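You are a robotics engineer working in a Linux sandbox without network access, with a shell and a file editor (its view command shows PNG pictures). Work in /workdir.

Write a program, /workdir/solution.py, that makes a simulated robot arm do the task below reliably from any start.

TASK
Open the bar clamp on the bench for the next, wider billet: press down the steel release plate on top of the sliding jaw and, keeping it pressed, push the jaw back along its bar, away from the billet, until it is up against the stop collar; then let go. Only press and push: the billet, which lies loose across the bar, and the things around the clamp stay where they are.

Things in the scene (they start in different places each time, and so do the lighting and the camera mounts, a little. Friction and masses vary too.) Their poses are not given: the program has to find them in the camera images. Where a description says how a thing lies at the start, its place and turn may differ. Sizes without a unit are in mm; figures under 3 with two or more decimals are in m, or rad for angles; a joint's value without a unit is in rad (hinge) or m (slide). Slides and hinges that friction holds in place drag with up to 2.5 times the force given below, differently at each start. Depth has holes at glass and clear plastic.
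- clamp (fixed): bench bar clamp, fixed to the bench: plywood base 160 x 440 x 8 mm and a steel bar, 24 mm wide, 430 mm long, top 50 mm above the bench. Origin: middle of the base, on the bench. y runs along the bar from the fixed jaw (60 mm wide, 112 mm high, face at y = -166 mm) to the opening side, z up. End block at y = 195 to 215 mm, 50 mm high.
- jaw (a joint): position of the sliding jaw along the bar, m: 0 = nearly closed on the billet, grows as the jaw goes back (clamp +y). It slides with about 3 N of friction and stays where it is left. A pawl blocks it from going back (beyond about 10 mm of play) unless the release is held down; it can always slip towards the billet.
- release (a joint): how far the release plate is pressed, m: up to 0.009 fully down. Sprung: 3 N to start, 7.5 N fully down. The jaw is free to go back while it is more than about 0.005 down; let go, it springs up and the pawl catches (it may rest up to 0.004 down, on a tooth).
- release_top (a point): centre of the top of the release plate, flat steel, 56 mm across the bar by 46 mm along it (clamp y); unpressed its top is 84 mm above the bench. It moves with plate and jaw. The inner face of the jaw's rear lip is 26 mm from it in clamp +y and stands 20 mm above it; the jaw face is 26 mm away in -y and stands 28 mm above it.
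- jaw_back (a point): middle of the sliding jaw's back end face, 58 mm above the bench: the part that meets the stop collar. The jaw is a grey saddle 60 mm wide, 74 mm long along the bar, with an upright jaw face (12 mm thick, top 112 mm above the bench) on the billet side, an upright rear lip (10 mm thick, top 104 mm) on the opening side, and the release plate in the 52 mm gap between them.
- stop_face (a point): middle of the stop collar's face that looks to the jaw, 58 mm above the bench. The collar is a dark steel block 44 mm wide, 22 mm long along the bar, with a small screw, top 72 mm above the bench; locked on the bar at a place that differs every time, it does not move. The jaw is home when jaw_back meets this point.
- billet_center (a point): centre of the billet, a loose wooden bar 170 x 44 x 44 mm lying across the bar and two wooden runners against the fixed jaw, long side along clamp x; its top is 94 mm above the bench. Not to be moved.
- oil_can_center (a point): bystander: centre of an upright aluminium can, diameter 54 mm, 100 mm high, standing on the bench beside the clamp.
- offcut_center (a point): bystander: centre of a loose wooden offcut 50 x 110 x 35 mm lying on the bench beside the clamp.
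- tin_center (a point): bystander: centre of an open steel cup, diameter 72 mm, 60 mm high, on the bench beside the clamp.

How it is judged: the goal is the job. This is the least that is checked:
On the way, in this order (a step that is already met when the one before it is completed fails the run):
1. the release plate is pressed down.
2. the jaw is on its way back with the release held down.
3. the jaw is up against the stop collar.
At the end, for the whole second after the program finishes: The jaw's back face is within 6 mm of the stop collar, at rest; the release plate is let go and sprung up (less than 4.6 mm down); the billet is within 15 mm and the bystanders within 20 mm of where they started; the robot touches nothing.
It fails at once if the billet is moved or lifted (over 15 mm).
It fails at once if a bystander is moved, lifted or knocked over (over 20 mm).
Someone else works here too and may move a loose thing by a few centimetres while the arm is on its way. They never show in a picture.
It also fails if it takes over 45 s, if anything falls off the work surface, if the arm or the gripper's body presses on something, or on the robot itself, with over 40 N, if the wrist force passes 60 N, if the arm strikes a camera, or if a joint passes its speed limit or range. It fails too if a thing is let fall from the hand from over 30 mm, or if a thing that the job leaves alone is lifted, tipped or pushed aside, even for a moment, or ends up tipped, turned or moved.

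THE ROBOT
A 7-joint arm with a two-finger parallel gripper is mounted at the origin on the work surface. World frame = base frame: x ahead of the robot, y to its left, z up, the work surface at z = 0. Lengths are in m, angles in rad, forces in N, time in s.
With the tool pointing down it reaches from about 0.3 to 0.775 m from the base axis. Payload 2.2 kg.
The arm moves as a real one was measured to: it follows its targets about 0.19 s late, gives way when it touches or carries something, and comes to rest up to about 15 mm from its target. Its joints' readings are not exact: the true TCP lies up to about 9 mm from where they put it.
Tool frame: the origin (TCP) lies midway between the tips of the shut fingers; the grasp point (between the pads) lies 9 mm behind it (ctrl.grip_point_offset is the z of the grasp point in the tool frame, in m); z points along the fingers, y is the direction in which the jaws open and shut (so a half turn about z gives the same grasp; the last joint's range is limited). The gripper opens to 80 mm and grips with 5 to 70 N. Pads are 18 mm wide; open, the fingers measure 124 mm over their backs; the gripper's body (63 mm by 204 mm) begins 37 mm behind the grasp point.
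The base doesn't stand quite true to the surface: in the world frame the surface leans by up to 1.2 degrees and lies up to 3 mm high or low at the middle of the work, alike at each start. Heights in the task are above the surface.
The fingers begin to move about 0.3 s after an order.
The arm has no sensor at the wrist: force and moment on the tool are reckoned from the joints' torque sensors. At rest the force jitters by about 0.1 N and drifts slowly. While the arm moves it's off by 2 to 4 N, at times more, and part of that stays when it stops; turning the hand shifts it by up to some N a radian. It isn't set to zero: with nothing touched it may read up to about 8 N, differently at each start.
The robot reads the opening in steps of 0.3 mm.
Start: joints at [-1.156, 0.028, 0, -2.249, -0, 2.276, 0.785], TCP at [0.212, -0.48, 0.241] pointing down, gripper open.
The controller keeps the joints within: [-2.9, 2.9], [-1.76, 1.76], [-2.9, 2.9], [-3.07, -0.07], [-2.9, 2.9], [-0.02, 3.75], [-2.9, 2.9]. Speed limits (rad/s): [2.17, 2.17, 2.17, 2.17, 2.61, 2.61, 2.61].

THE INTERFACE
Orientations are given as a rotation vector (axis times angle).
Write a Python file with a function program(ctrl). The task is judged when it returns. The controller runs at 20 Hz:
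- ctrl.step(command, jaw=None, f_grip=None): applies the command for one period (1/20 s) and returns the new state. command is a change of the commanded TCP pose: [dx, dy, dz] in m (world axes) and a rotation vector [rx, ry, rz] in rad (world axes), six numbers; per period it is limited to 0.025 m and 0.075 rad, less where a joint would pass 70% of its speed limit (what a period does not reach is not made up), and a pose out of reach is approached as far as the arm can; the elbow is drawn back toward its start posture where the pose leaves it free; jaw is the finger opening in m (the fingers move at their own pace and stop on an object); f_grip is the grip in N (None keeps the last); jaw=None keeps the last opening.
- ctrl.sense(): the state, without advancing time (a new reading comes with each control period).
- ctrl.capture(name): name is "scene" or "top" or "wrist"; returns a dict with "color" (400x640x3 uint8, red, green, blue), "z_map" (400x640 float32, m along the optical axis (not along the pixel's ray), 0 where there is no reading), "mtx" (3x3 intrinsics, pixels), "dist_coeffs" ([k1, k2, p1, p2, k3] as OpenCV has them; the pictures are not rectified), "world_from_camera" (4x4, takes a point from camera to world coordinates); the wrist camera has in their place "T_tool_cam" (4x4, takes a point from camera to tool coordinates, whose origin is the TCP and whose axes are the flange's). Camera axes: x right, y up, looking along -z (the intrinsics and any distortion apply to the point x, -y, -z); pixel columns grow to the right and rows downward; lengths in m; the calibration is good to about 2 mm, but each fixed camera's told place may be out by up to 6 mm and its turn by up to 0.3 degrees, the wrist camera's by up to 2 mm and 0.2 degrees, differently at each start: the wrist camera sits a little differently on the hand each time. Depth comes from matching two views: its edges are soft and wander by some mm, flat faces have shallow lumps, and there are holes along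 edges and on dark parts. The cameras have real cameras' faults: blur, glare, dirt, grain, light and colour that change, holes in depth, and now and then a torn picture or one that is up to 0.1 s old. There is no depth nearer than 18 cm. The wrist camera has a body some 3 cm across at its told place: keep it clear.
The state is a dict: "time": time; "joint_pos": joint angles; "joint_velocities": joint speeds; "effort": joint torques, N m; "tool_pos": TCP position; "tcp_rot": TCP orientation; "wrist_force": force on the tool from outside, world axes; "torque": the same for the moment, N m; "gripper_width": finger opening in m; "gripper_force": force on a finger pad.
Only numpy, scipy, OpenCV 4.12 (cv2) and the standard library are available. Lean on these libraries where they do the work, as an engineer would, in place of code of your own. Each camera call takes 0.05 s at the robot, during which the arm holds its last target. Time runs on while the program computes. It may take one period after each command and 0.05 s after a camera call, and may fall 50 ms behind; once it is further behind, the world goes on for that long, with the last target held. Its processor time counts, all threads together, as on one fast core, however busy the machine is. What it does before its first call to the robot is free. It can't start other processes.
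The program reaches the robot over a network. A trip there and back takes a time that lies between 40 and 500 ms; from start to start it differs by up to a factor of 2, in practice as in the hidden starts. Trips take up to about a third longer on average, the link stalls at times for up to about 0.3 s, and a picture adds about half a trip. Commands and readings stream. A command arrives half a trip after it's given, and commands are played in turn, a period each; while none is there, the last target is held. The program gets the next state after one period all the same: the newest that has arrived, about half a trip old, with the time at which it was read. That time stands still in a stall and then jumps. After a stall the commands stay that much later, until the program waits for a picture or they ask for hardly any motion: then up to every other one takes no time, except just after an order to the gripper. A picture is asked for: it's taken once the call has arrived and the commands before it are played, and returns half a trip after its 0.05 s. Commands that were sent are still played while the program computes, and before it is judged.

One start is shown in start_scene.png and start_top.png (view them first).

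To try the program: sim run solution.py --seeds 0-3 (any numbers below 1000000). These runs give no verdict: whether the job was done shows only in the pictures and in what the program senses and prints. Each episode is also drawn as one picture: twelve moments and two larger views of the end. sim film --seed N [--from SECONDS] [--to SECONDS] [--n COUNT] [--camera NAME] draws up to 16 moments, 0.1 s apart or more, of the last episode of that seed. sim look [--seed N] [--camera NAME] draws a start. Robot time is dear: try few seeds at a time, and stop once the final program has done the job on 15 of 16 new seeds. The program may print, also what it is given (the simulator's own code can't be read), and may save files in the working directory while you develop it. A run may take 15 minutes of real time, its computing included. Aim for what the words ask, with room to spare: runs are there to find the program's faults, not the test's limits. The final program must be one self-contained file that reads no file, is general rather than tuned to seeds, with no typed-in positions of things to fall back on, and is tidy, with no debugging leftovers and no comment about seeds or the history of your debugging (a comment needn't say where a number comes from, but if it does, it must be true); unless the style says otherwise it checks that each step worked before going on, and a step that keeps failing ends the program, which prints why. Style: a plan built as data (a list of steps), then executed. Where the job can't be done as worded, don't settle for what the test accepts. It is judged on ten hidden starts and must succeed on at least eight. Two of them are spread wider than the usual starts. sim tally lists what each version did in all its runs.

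View /workdir/start_scene.png

View /workdir/start_top.png

```bash
cd /workdir; ls -la; sim --help; sim run --help; sim look --help; sim film --help; nproc; python3 -c "import cv2,scipy;print(cv2.__version__)"; python3 -c "import matplotlib"
```

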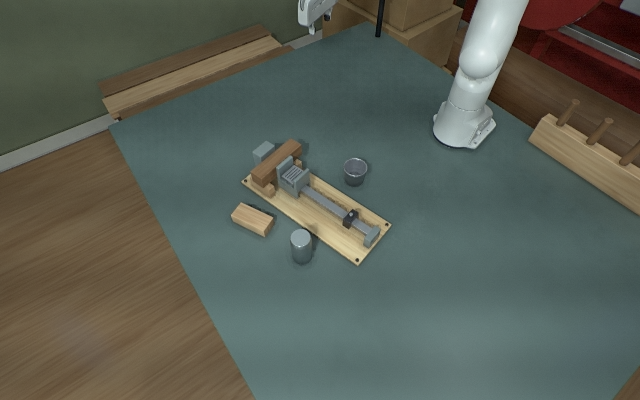

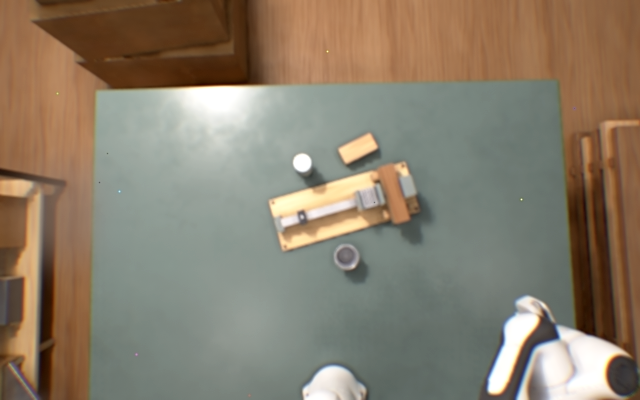

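```text
total 540
drwxr-xr-x  3 agent agent   4096 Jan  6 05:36 .
drwxr-xr-x 23 root  root    4096 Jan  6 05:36 ..
drwxr-xr-x  2 agent agent   4096 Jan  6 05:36 pics
-rw-r--r--  1 agent agent 302171 Jan  1  1970 start_scene.png
-rw-r--r--  1 agent agent 233982 Jan  1  1970 start_top.png
usage: sim [-h] {run,look,film,tally} ...

positional arguments:
  {run,look,film,tally}

options:
  -h, --help            show this help message and exit
usage: sim run [-h] [--seeds SEEDS] [--film] program

positional arguments:
  program

options:
  -h, --help     show this help message and exit
  --seeds SEEDS
  --film
usage: sim look [-h] [--seed SEED] [--camera CAMERA]

options:
  -h, --help       show this help message and exit
  --seed SEED
  --camera CAMERA
usage: sim film [-h] [--seed SEED] [--from START] [--to STOP] [--n N]
                [--camera CAMERA]

options:
  -h, --help       show this help message and exit
  --seed SEED
  --from START
  --to STOP
  --n N
  --camera CAMERA
4
4.12.0
Traceback (most recent call last):
  File "<string>", line 1, in <module>
    import matplotlib
ModuleNotFoundError: No module named 'matplotlib'
```

```bash
cd /workdir; for s in 0 1 2 3 4 5 6 7 8 9 10 11; do sim look --seed $s --camera top; done; ls pics; sim tally
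```

```text
picture: /workdir/pics/look_1.png
picture: /workdir/pics/look_2.png
picture: /workdir/pics/look_3.png
picture: /workdir/pics/look_4.png
picture: /workdir/pics/look_5.png
picture: /workdir/pics/look_6.png
picture: /workdir/pics/look_7.png
picture: /workdir/pics/look_8.png
picture: /workdir/pics/look_9.png
picture: /workdir/pics/look_10.png
picture: /workdir/pics/look_11.png
picture: /workdir/pics/look_12.png
look_1.png
look_10.png
look_11.png
look_12.png
look_2.png
look_3.png
look_4.png
look_5.png
look_6.png
look_7.png
look_8.png
look_9.png
no runs yet
```

```bash
cd /workdir; python3 -c "
import cv2,numpy as np
I=[cv2.imread(f'pics/look_{i}.png') for i in range(1,13)]
print(I[0].shape)
cv2.imwrite('m.png',np.vstack([np.hstack(I[i:i+3]) for i in range(0,12,3)]))"
```

View /workdir/m.png

```text
(400, 640, 3)
```

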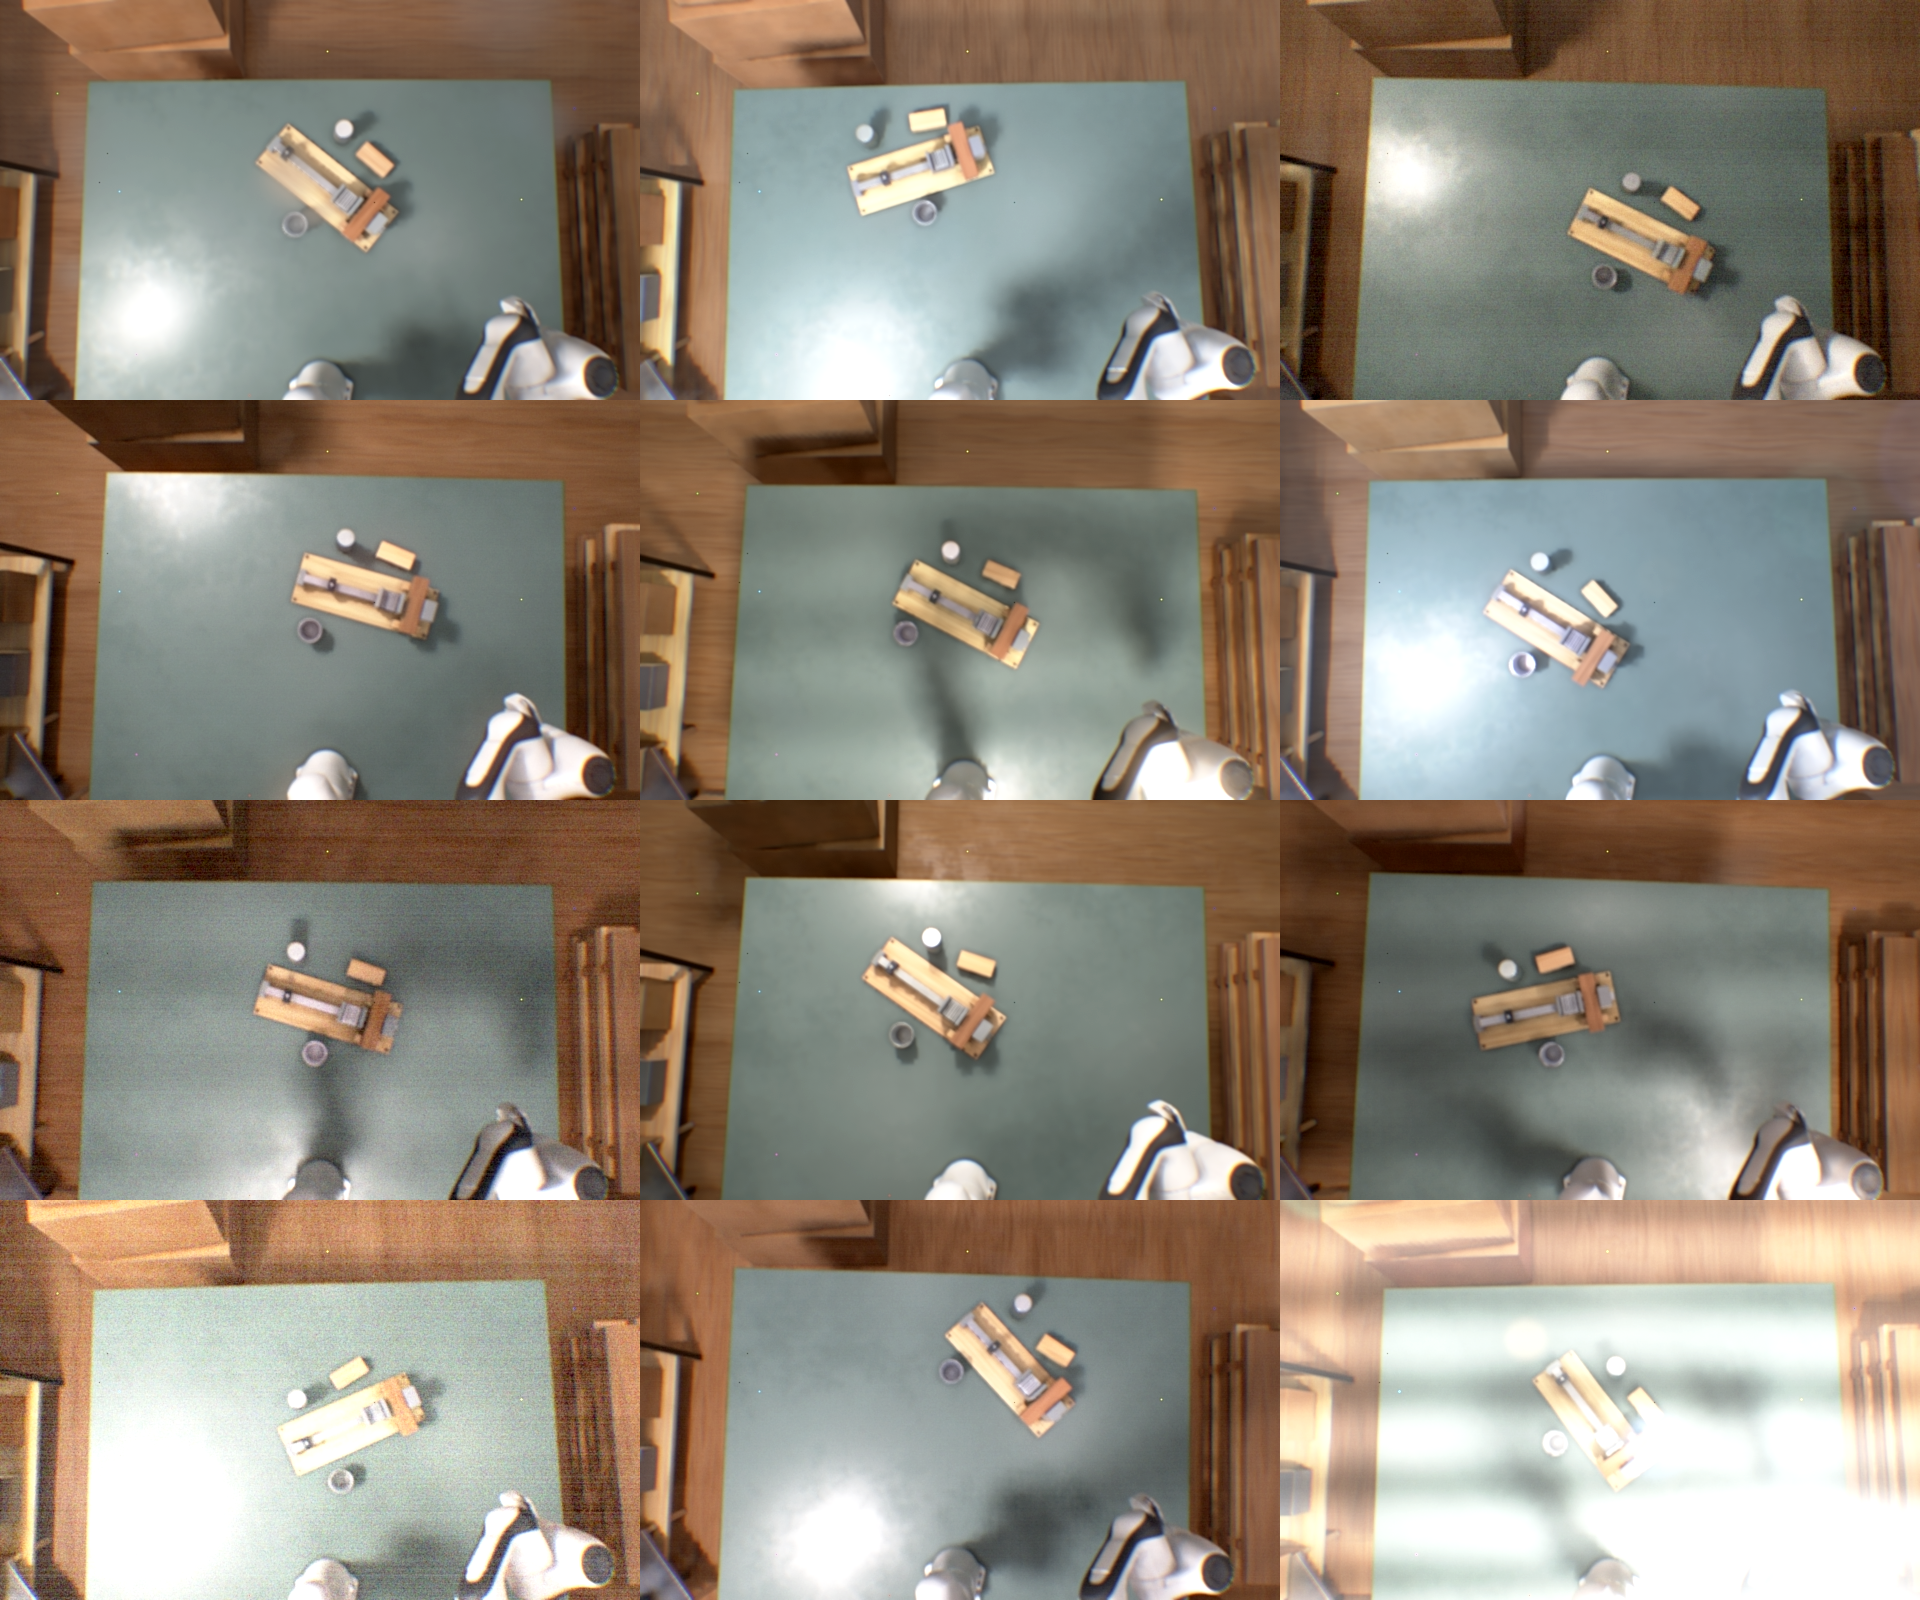

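```bash
cd /workdir; mkdir -p data; cat > collect.py <<'E'
import numpy as np, pickle, os, time
def program(ctrl):
    D={}
    s=ctrl.sense(); print(s, ctrl.grip_point_offset)
    for n in ['top','top','scene','scene','wrist']:
        D.setdefault(n,[]).append(ctrl.capture(n)); print(n,ctrl.sense()['time'])
    p=np.array(s['tool_pos']); g=np.array([.5,-.05,.33]); N=50
    u=lambda t:t*t*(3-2*t)
    for i in range(N+25):
        d=(g-p)*(u(min(1,(i+1)/N))-u(min(1,i/N)))
        s=ctrl.step([*d,0,0,0],jaw=0.0,f_grip=40)
        if i%5==4: print(round(s['time'],2),np.round(s['tool_pos'],4),np.round(s['tcp_rot'],3),np.round(s['wrist_force'],1))
    D['w']=[(ctrl.capture('wrist'),ctrl.sense()) for _ in range(3)]
    print(D['w'][0][0]['T_tool_cam'],D['w'][0][0]['mtx'],D['w'][0][0]['dist_coeffs'])
    print(D['top'][0]['world_from_camera'],D['top'][0]['mtx'],D['scene'][0]['world_from_camera'])
    pickle.dump(D,open(f'data/c_{int(D["top"][0]["color"].mean())}.pkl','wb'))
E
sim run collect.py --seeds 11; sim run collect.py --seeds 1; ls data
```

```text
seed 11: ran (5.94 s)
  peaks (forces smoothed over 0.04 s; joint_speed as a share of its limit): {'wrist_N': 0.81, 'joint_speed': 0.23}
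  printed:
    {'time': 0.0, 'joint_pos': array([-1.15608221e+00,  3.35569190e-02,  8.73841010e-05, -2.24829057e+00,
            9.09127280e-06,  2.27609553e+00,  7.85398255e-01]), 'joint_velocities': array([-0.00291395, -0.00256776, -0.00067411, -0.00135479, -0.00043163,
           -0.00065462, -0.00250915]), 'effort': array([ 6.84800764e-01, -3.13572568e+01,  7.09872734e-01,  2.35316350e+01,
            4.92025078e-01,  3.05737829e+00,  1.50197889e-03]), 'tool_pos': array([ 0.21141243, -0.48009592,  0.23824978]), 'tcp_rot': array([-2.62861467,  1.71468515,  0.00755144]), 'wrist_force': array([-2.75950465,  2.09535601, -2.55592455]), 'torque': array([ 0.0701691 ,  0.03210889, -0.04716562]), 'gripper_force': 0.0, 'gripper_width': 0.080478} -0.0088
    top 0.0917
    top 0.2083
    scene 0.3167
    scene 0.4333
    wrist 0.5417
    0.79 [ 0.2115 -0.4801  0.2383] [-2.629  1.715  0.008] [-2.8  2.  -2.5]
    1.04 [ 0.2208 -0.4731  0.2371] [-2.633  1.704  0.012] [-4.7 -0.2 -2.2]
    1.29 [ 0.2487 -0.4426  0.2415] [-2.638  1.7    0.012] [-3.   1.2 -2.5]
    1.54 [ 0.2846 -0.393   0.2533] [ 2.641 -1.693 -0.012] [-3.8 -0.1 -2.2]
    1.79 [ 0.3257 -0.3314  0.2674] [ 2.642 -1.691 -0.01 ] [-3.6  0.3 -2.3]
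    2.04 [ 0.3683 -0.2648  0.2819] [ 2.642 -1.69  -0.006] [-2.6  0.2 -1.7]
    2.29 [ 0.4063 -0.1984  0.2931] [ 2.638e+00 -1.688e+00  2.000e-03] [-3.6 -0.6 -1.8]
    2.54 [ 0.4399 -0.1398  0.3082] [ 2.633 -1.687  0.018] [-3.5  0.6 -2.7]
    2.79 [ 0.4688 -0.0916  0.3204] [ 2.637 -1.696  0.026] [-3.5  1.1 -1.5]
    3.04 [ 0.4901 -0.0596  0.326 ] [-2.63   1.699 -0.014] [-3.1  1.5 -1.9]
    3.29 [ 0.4991 -0.0478  0.3269] [-2.627  1.698 -0.007] [-3.8  0.4 -2.3]
    3.54 [ 0.4996 -0.0493  0.3267] [-2.626  1.699 -0.004] [-3.3  1.5 -2.2]
    3.79 [ 0.4996 -0.0494  0.3268] [-2.625  1.7   -0.003] [-3.   1.6 -2.5]
    4.04 [ 0.4996 -0.0492  0.3269] [-2.625  1.699 -0.003] [-3.   1.5 -2.3]
    4.29 [ 0.4995 -0.0492  0.3268] [-2.625  1.699 -0.003] [-3.   1.5 -2.2]
    [[-4.66236446e-04  9.42500566e-01  3.34204227e-01  7.13998099e-02]
     [ 9.99999705e-01  2.35294736e-04  7.31501480e-04 -1.50839042e-02]
     [ 6.10804064e-04  3.34204469e-01 -9.42500398e-01 -9.20608758e-02]
     [ 0.00000000e+00  0.00000000e+00  0.00000000e+00  1.00000000e+00]] [[193.41333333   0.         324.12666667]
     [  0.         194.         198.70666667]
     [  0.           0.           1.        ]] [0. 0. 0. 0. 0.]
    [[-0.00596661  0.99656125 -0.08264421  0.45431213]
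     [-0.99962151 -0.00816361 -0.02627148 -0.01281151]
     [-0.02685581  0.08245617  0.99623278  1.24229983]
     [ 0.          0.          0.          1.        ]] [[390.05   0.   321.43]
     [  0.   389.66 200.47]
     [  0.     0.     1.  ]] [[-0.8219885  -0.46491967  0.3289143   0.85115785]
     [ 0.56945241 -0.67875748  0.46369413  0.46199511]
     [ 0.00767252  0.56845228  0.82268046  0.86199251]
     [ 0.          0.          0.          1.        ]]
seed 11 drawn, picture: /workdir/pics/film_1_11.png
1 run
seed 1: ran (6.05 s)
  peaks (forces smoothed over 0.04 s; joint_speed as a share of its limit): {'wrist_N': 0.81, 'joint_speed': 0.23}
  printed:
    {'time': 0.0, 'joint_pos': array([-1.15609580e+00,  3.35607313e-02,  1.02230332e-04, -2.24827100e+00,
            3.24794459e-06,  2.27608611e+00,  7.85395254e-01]), 'joint_velocities': array([-2.79008273e-03, -1.31902177e-05,  3.27098256e-03,  2.14504435e-03,
            1.63537660e-03,  3.28800643e-03,  1.42431305e-03]), 'effort': array([ 5.54998242e-01, -3.07760067e+01,  6.13859066e-01,  2.09763077e+01,
            5.09076875e-01,  2.17413181e+00,  1.65248575e-02]), 'tool_pos': array([ 0.21141472, -0.48010098,  0.23825541]), 'tcp_rot': array([-2.62862724,  1.71467827,  0.0075465 ]), 'wrist_force': array([ 0.11633607, -3.94095926, -1.37306232]), 'torque': array([ 0.00632644,  0.00275821, -0.02750545]), 'gripper_force': 0.0, 'gripper_width': 0.080478} -0.0088
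    top 0.1
    top 0.225
    scene 0.3417
    scene 0.4667
    wrist 0.5917
    0.84 [ 0.2114 -0.4801  0.2382] [-2.629  1.715  0.008] [ 0.  -3.9 -1.3]
    1.09 [ 0.2201 -0.4737  0.2371] [-2.633  1.705  0.012] [-1.5 -5.6 -0.9]
    1.34 [ 0.2476 -0.444   0.2412] [-2.638  1.7    0.012] [-0.5 -5.5 -0.7]
    1.59 [ 0.2822 -0.3962  0.2527] [ 2.641 -1.693 -0.011] [ 0.2 -4.3 -2.3]
    1.84 [ 0.3227 -0.3359  0.2664] [ 2.642 -1.691 -0.01 ] [-1.4 -4.7 -2.2]
    2.09 [ 0.3656 -0.2693  0.281 ] [ 2.642 -1.69  -0.007] [-0.1 -4.6 -2.5]
    2.34 [ 0.4038 -0.2026  0.2923] [ 2.638e+00 -1.688e+00  1.000e-03] [-0.3 -3.6 -2.2]
    2.59 [ 0.4378 -0.1434  0.3071] [ 2.633 -1.687  0.017] [-0.2 -3.5 -2.3]
    2.84 [ 0.467  -0.0943  0.3199] [ 2.637 -1.695  0.027] [-0.5 -3.5 -1.5]
    3.09 [ 0.489  -0.0611  0.3258] [-2.631  1.699 -0.015] [-0.7 -3.5 -1.4]
    3.34 [ 0.4989 -0.0479  0.327 ] [-2.628  1.698 -0.007] [-0.6 -3.6 -1.3]
    3.59 [ 0.4997 -0.0492  0.3266] [-2.626  1.699 -0.004] [ 0.1 -2.4 -1.4]
    3.84 [ 0.4996 -0.0495  0.3268] [-2.625  1.7   -0.003] [ 0.  -2.2 -1.7]
    4.09 [ 0.4996 -0.0492  0.3269] [-2.625  1.699 -0.003] [ 0.  -2.2 -1.7]
    4.34 [ 0.4995 -0.0492  0.3268] [-2.625  1.699 -0.003] [ 0.  -2.2 -1.8]
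    [[-4.66236446e-04  9.42500566e-01  3.34204227e-01  7.14000449e-02]
     [ 9.99999705e-01  2.35294736e-04  7.31501480e-04 -1.50842234e-02]
     [ 6.10804064e-04  3.34204469e-01 -9.42500398e-01 -9.20597755e-02]
     [ 0.00000000e+00  0.00000000e+00  0.00000000e+00  1.00000000e+00]] [[193.41333333   0.         324.12666667]
     [  0.         194.         198.70666667]
     [  0.           0.           1.        ]] [0. 0. 0. 0. 0.]
    [[-0.02010168  0.99575161 -0.08985909  0.44738189]
     [-0.99967814 -0.02140926 -0.01361119 -0.00453285]
     [-0.01547718  0.08955656  0.99586148  1.23183075]
     [ 0.          0.          0.          1.        ]] [[390.05   0.   321.43]
     [  0.   389.66 200.47]
     [  0.     0.     1.  ]] [[-0.79624063 -0.50120671  0.33881071  0.85928528]
     [ 0.60489737 -0.66882855  0.4321661   0.42446825]
     [ 0.01000173  0.54905392  0.83572708  0.83812094]
     [ 0.          0.          0.          1.        ]]
seed 1 drawn, picture: /workdir/pics/film_2_1.png
1 run
c_143.pkl
c_216.pkl
```

```bash
cd /workdir; cat > v.py <<'E'
import numpy as np, pickle, cv2, glob
from scipy.spatial.transform import Rotation as R
def cloud(c,T):
    z=c['z_map']; v,u=np.nonzero(z>0)
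    n=cv2.undistortPoints(np.c_[u,v].astype(np.float32)[:,None],c['mtx'],c['dist_coeffs'])[:,0]
    d=z[v,u]; P=np.c_[n[:,0]*d,-n[:,1]*d,-d]@T[:3,:3].T+T[:3,3]
    return P,v,u
def hv(c,T):
    P,v,u=cloud(c,T); H=np.zeros((400,640),np.uint8); H[v,u]=np.clip((P[:,2]+.02)/.15*255,1,255)
    o=cv2.applyColorMap(H,cv2.COLORMAP_TURBO); o[H==0]=0; return o
def pose(s):
    T=np.eye(4);T[:3,:3]=R.from_rotvec(s['tcp_rot']).as_matrix();T[:3,3]=s['tool_pos'];return T
if __name__=='__main__':
  rows=[]
  for f in sorted(glob.glob('data/c_*')):
    D=pickle.load(open(f,'rb'))
    L=[(D['top'][0],D['top'][0]['world_from_camera']),(D['scene'][0],D['scene'][0]['world_from_camera']),(D['w'][0][0],pose(D['w'][0][1])@D['w'][0][0]['T_tool_cam'])]
    print([c['dist_coeffs'] for c,T in L])
    rows+=[np.hstack([c['color'][...,::-1] for c,T in L]),np.hstack([hv(c,T) for c,T in L])]
  cv2.imwrite('m.png',np.vstack(rows))
E
python3 v.py
```

View /workdir/m.png

```text
[array([-5.334e-02,  6.130e-02,  9.000e-05,  2.300e-04, -2.032e-02]), array([-0.0562 ,  0.06441,  0.0006 ,  0.00081, -0.02084]), array([0., 0., 0., 0., 0.])]
[array([-5.334e-02,  6.130e-02,  9.000e-05,  2.300e-04, -2.032e-02]), array([-0.0562 ,  0.06441,  0.0006 ,  0.00081, -0.02084]), array([0., 0., 0., 0., 0.])]
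```

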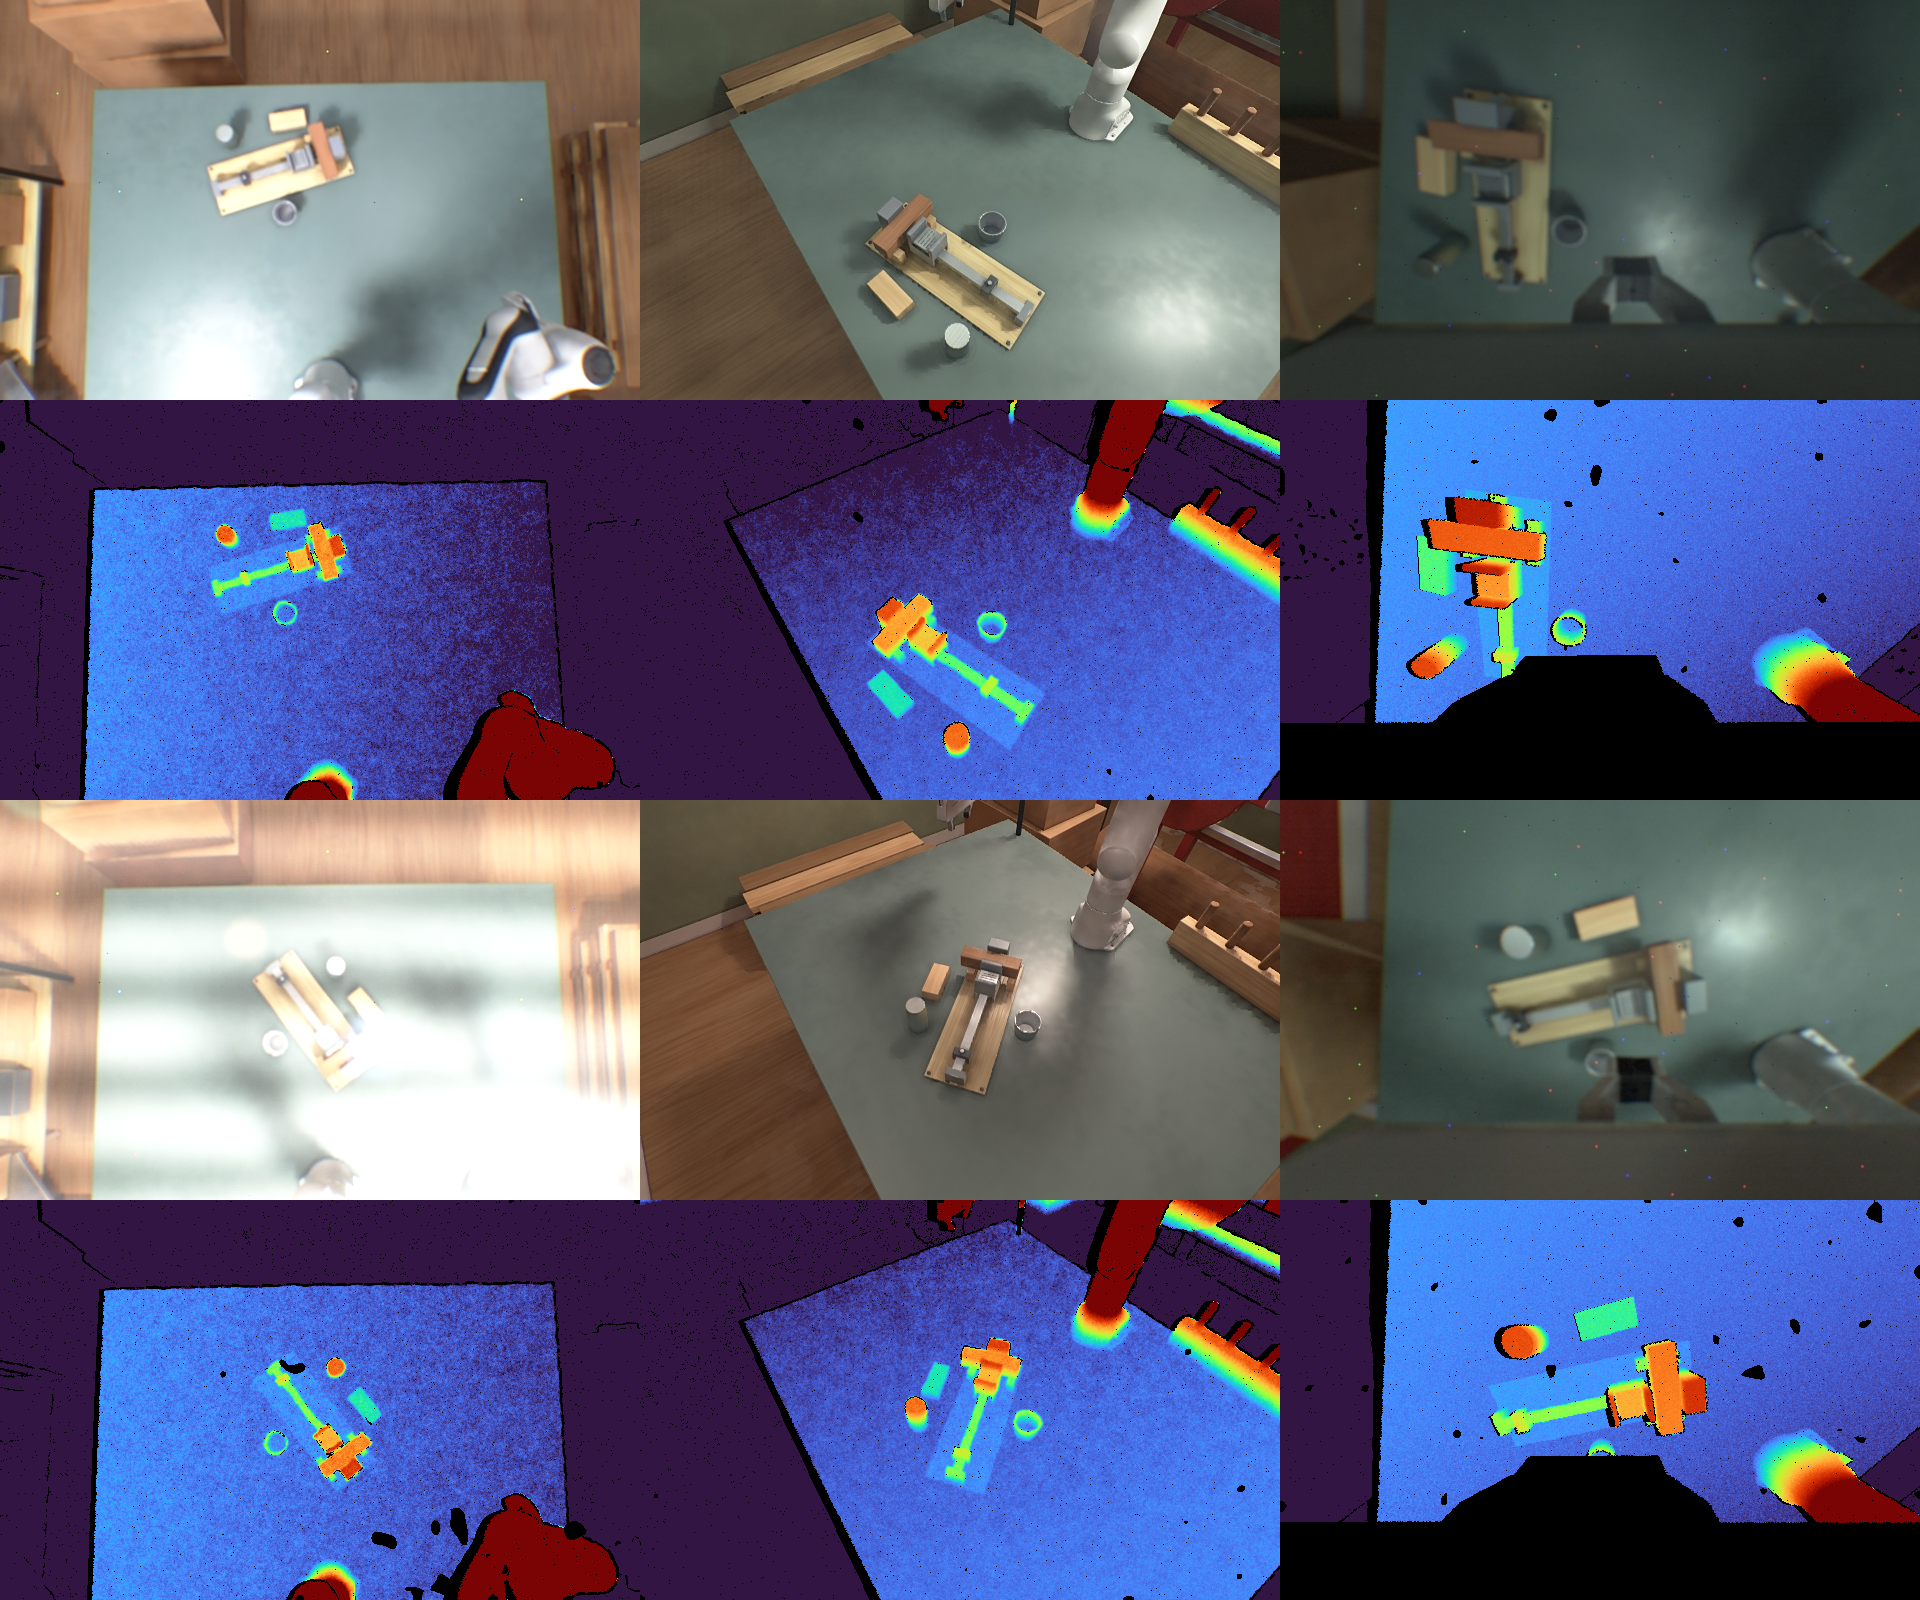

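```bash
cd /workdir; cat > percept.py <<'E'
"""Open the bar clamp: hold the release plate down and slide the jaw back to the stop collar.

The clamp is found by fitting a box model to depth pictures. The shut fingers go into the pocket
between the jaw face and the rear lip, press the plate and push the lip. Units: m, rad, N, s.
"""
from dataclasses import dataclass, replace

import cv2
import numpy as np
from scipy.optimize import least_squares
from scipy.spatial.transform import Rotation

# The clamp in its own frame: x across the bar, y along it to the opening side, z up from the bench.
# A box is (half width, y from, y to, z from, z to).
FIXED_BOXES = [
    (0.080, -0.220, 0.220, 0.000, 0.008),    # base
    (0.012, -0.215, 0.215, 0.030, 0.050),    # bar
    (0.030, -0.206, -0.166, 0.000, 0.112),   # fixed jaw
    (0.030, 0.195, 0.215, 0.000, 0.050),     # end block
]
BILLET_BOX = (0.085, -0.166, -0.122, 0.050, 0.094)
JAW_BOXES = [                                # y from the centre of the release plate
    (0.030, -0.038, -0.026, 0.030, 0.112),   # jaw face
    (0.029, -0.026, 0.026, 0.030, 0.084),    # saddle and release plate
    (0.030, 0.026, 0.036, 0.030, 0.104),     # rear lip
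]
COLLAR_BOXES = [(0.022, 0.000, 0.022, 0.030, 0.072)]   # y from the stop face
PLATE_TOP = 0.084
PLATE_TRAVEL = 0.009
PLATE_TO_LIP = 0.026
PLATE_TO_BACK = 0.036
PLATE_Y_RANGE = (-0.086, 0.140)              # from against the billet to the end of the bar
STOP_Y_RANGE = (-0.040, 0.176)


class StepFailed(Exception):
    """A step did not reach its goal; the message says why."""


# ---------------------------------------------------------------- perception

def transform(rotation, position):
    pose = np.eye(4)
    pose[:3, :3], pose[:3, 3] = rotation.as_matrix(), position
    return pose


def to_world(frame, points):
    return np.asarray(points) @ frame[:3, :3].T + frame[:3, 3]


def to_local(frame, points):
    return (np.asarray(points) - frame[:3, 3]) @ frame[:3, :3]


def planar(x, y, yaw):
    return transform(Rotation.from_euler("z", yaw), [x, y, 0.0])


@dataclass(frozen=True)
class Clamp:
    frame: np.ndarray   # world from clamp
    plate_y: float      # centre of the release plate along the bar
    stop_y: float       # face of the stop collar along the bar

    @property
    def gap(self):
        """Distance the jaw has yet to go."""
        return self.stop_y - self.plate_y - PLATE_TO_BACK


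def point_cloud(shots, world_from_camera):
    """World points within the arm's work area, from the pixelwise median of some depth pictures."""
    depth = np.median([shot["z_map"] for shot in shots], axis=0)
    rows, cols = np.nonzero(depth > 0)
    if len(rows) < 5000:
        raise StepFailed("the camera gives no depth")
    pixels = np.column_stack([cols, rows]).astype(np.float32)[:, None]
    rays = cv2.undistortPoints(pixels, shots[0]["mtx"], shots[0]["dist_coeffs"])[:, 0]
    z = depth[rows, cols]
    points = to_world(world_from_camera, np.column_stack([rays[:, 0] * z, -rays[:, 1] * z, -z]))
    return points[np.all((points > WORK_MIN) & (points < WORK_MAX), axis=1)]

WORK_MIN = np.array([0.15, -0.60, -0.04])
WORK_MAX = np.array([1.00, 0.60, 0.15])
MAP_CELL = 0.005


def thinned(points, count):
    return points[np.random.default_rng(0).permutation(len(points))[:count]]


def bench_frame(points):
    """A frame close to the world frame whose z = 0 plane is the bench."""
    low = thinned(points[points[:, 2] < 0.03], 3000)
    if len(low) < 1000:
        raise StepFailed("the bench is not in view")
    design = np.column_stack([low[:, :2], np.ones(len(low))])
    start = np.linalg.lstsq(design, low[:, 2], rcond=None)[0]
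    a, b, c = least_squares(lambda plane: design @ plane - low[:, 2], start, jac=lambda _: design.copy(),
                            loss="cauchy", f_scale=0.002).x
    return transform(Rotation.from_rotvec([b, -a, 0.0]), [0.0, 0.0, c])


def shifted(boxes, y):
    return [(half, y0 + y, y1 + y, z0, z1) for half, y0, y1, z0, z1 in boxes]


def signed_distance(points, boxes):
    """Distance from each point to the union of the boxes, negative inside."""
    half, y0, y1, z0, z1 = np.array(boxes).T[:, :, None]
    x, y, z = points.T
    excess = np.stack([np.abs(x) - half, np.maximum(y0 - y, y - y1), np.maximum(z0 - z, z - z1)])
    return (np.linalg.norm(np.maximum(excess, 0), axis=0) + np.minimum(excess.max(axis=0), 0)).min(axis=0)


def model_height(x, y, boxes):
    return np.max([top * ((np.abs(x) <= half) & (y >= y0) & (y <= y1)) for half, y0, y1, _, top in boxes], axis=0)


def search_clamp(points):
    """Rough clamp frame: the best match of its height profile over all places and turns."""
    bench = bench_frame(points)
    local = to_local(bench, points)
    reach = int(0.24 / MAP_CELL)
    corner = WORK_MIN[:2] - 0.12
    heights = np.zeros(np.ceil((WORK_MAX[:2] + 0.12 - corner) / MAP_CELL).astype(int), np.float32)
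    cells = np.round((local[:, :2] - corner) / MAP_CELL).astype(int)
    np.maximum.at(heights, tuple(cells.T), local[:, 2].astype(np.float32))
    boxes = FIXED_BOXES + [BILLET_BOX] + shifted(JAW_BOXES, PLATE_Y_RANGE[0] + 0.015)
    u, v = np.mgrid[-reach:reach + 1, -reach:reach + 1] * MAP_CELL
    matches = []
    for yaw in np.radians(np.arange(0, 360, 4)):
        cos, sin = np.cos(yaw), np.sin(yaw)
        template = model_height(cos * u + sin * v, cos * v - sin * u, boxes).astype(np.float32)
        _, score, _, (col, row) = cv2.minMaxLoc(cv2.matchTemplate(heights, template, cv2.TM_CCORR))
        matches.append((score / np.linalg.norm(template), row, col, yaw))
    _, row, col, yaw = max(matches)
    return bench @ planar(*(corner + (np.array([row, col]) + reach) * MAP_CELL), yaw)


def search_along_bar(points, boxes, y_range):
    """The place along the bar where the boxes explain the most points."""
    places = np.arange(*y_range, 0.002)
    misfits = [np.minimum(np.abs(signed_distance(points, shifted(boxes, y))), 0.008).sum() for y in places]
    return places[np.argmin(misfits)]


def fit_clamp(points, rough_frame):
    """Fit the clamp's pose and the places of jaw and collar; fails unless both are really seen."""
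    bench = bench_frame(points)
    rough = np.linalg.inv(bench) @ rough_frame
    frame = bench @ planar(rough[0, 3], rough[1, 3], np.arctan2(rough[1, 0], rough[0, 0]))
    for _ in range(2):
        local = to_local(frame, points)
        x, y, z = local.T
        local = thinned(local[(np.abs(x) < 0.05) & (np.abs(y) < 0.23) & (z > 0.035)], 3000)
        above_bar = local[(local[:, 2] > 0.060) & (local[:, 1] > BILLET_BOX[2])]
        plate_y = search_along_bar(above_bar, JAW_BOXES, PLATE_Y_RANGE)
        behind_jaw = above_bar[above_bar[:, 1] > plate_y + PLATE_TO_BACK + 0.006]
        stop_y = search_along_bar(behind_jaw, COLLAR_BOXES, STOP_Y_RANGE)

        def residuals(guess):
            boxes = FIXED_BOXES + [BILLET_BOX] + shifted(JAW_BOXES, guess[3]) + shifted(COLLAR_BOXES, guess[4])
            return np.append(signed_distance(to_local(planar(*guess[:3]), local), boxes), 0.5 * guess[1])

        fit = least_squares(residuals, [0.0, 0.0, 0.0, plate_y, stop_y], loss="cauchy", f_scale=0.002,
                            x_scale=[1, 1, 8, 1, 1], ftol=1e-4, max_nfev=25).x
        frame, local = frame @ planar(*fit[:3]), to_local(planar(*fit[:3]), local)
    clamp = Clamp(frame, fit[3], fit[4])
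    upper = local[local[:, 2] > 0.058]
    for name, boxes, needed in [("sliding jaw", shifted(JAW_BOXES, clamp.plate_y), 150),
                                ("stop collar", shifted(COLLAR_BOXES, clamp.stop_y), 20)]:
        print(name,np.sum(np.abs(signed_distance(upper, boxes)) < 0.004))  #DBG
        if np.sum(np.abs(signed_distance(upper, boxes)) < 0.004) < needed:
            raise StepFailed(f"the {name} is not seen")
    return clamp
E
cat > t.py <<'E'
from percept import *
import pickle,glob,time
from v import pose
def draw(P,c):
    L=to_local(c.frame,P); S=1900
    im=np.zeros((620,950,3),np.uint8); L=L[(abs(L[:,0])<.095)&(abs(L[:,1])<.245)]
    L=L[np.argsort(L[:,2])]
    col=cv2.applyColorMap(np.clip(L[:,2]/.12*255,0,255).astype(np.uint8)[:,None],cv2.COLORMAP_TURBO)[:,0]
    for p,k in zip(L,col):
        cv2.circle(im,(int(475+p[1]*S),int(185+p[0]*S)),2,k.tolist(),-1)
        if abs(p[0])<.025: cv2.circle(im,(int(475+p[1]*S),int(610-p[2]*S)),1,k.tolist(),-1)
    for h,a,b,z0,z1 in FIXED_BOXES+[BILLET_BOX]+shifted(JAW_BOXES,c.plate_y)+shifted(COLLAR_BOXES,c.stop_y):
        cv2.rectangle(im,(int(475+a*S),int(185-h*S)),(int(475+b*S),int(185+h*S)),(255,255,255),1)
        cv2.rectangle(im,(int(475+a*S),int(610-z0*S)),(int(475+b*S),int(610-z1*S)),(255,255,255),1)
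    return im
if __name__=='__main__':
  cols=[]
  for f in sorted(glob.glob('data/c_*')):
    D=pickle.load(open(f,'rb')); ims=[]
    for n in ['top','scene','w']:
        t=time.process_time()
        if n=='w': P=point_cloud([a for a,b in D[n]],pose(D['w'][0][1])@D['w'][0][0]['T_tool_cam']); fr=c.frame
        else: P=point_cloud(D[n][:1],D[n][0]['world_from_camera']); fr=search_clamp(P)
        t1=time.process_time()
        c=fit_clamp(P,fr); print(n,fr[:3,3],c.frame[:3,3].round(4),c.frame[:3,1].round(4),c.frame[:3,2].round(4),c.plate_y,c.stop_y,c.gap,t1-t,time.process_time()-t1)
        ims.append(draw(P,c))
    cols.append(np.vstack(ims))
  cv2.imwrite('m.png',np.hstack(cols))
E
OMP_NUM_THREADS=1 OPENBLAS_NUM_THREADS=1 python3 t.py
```

View /workdir/m.png

```text
sliding jaw 422
stop collar 36
top [ 0.65999709  0.14496511 -0.00291509] [ 0.6609  0.1422 -0.003 ] [-0.2861  0.958   0.0174] [-0.0016 -0.0187  0.9998] -0.06793594747927813 0.09934052336381097 0.1312764708430891 0.17188188000000004 0.06530035999999995
sliding jaw 735
stop collar 49
scene [ 0.66498921  0.13495888 -0.00605919] [ 0.6646  0.133  -0.0061] [-0.2903  0.9568  0.0144] [-0.0043 -0.0163  0.9999] -0.06909611215705128 0.09662576342415742 0.1297218755812087 0.15623544 0.06442569999999992
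sliding jaw 819
stop collar 45
w [ 0.6646394   0.13299929 -0.00609263] [0.6728 0.1252 0.0038] [-0.2871  0.9578 -0.0111] [-0.0198  0.0057  0.9998] -0.06879631771009932 0.09770341743140132 0.13049973514150062 0.03673280999999995 0.061426690000000006
sliding jaw 429
stop collar 59
top [ 0.4999998   0.04500155 -0.00063097] [ 0.4976  0.0467 -0.0006] [0.7938 0.6081 0.0062] [ 0.0016 -0.0123  0.9999] -0.07486430102045631 0.14370661077003846 0.18257091179049476 0.14540224000000013 0.05040130999999981
sliding jaw 680
stop collar 75
scene [ 0.50499982  0.04499526 -0.00304077] [ 0.5012  0.0427 -0.0031] [0.7993 0.6009 0.0077] [-5.000e-04 -1.220e-02  9.999e-01] -0.07475155524005153 0.1419314946751616 0.18068304991521314 0.1429863199999999 0.05109470000000016
sliding jaw 739
stop collar 71
w [ 0.50117216  0.04265026 -0.00307106] [5.093e-01 3.840e-02 4.000e-04] [0.7977 0.603  0.0087] [-0.0164  0.0072  0.9998] -0.07532820662358658 0.14356753799014083 0.1828957446137274 0.034174079999999885 0.054683519999999985
```

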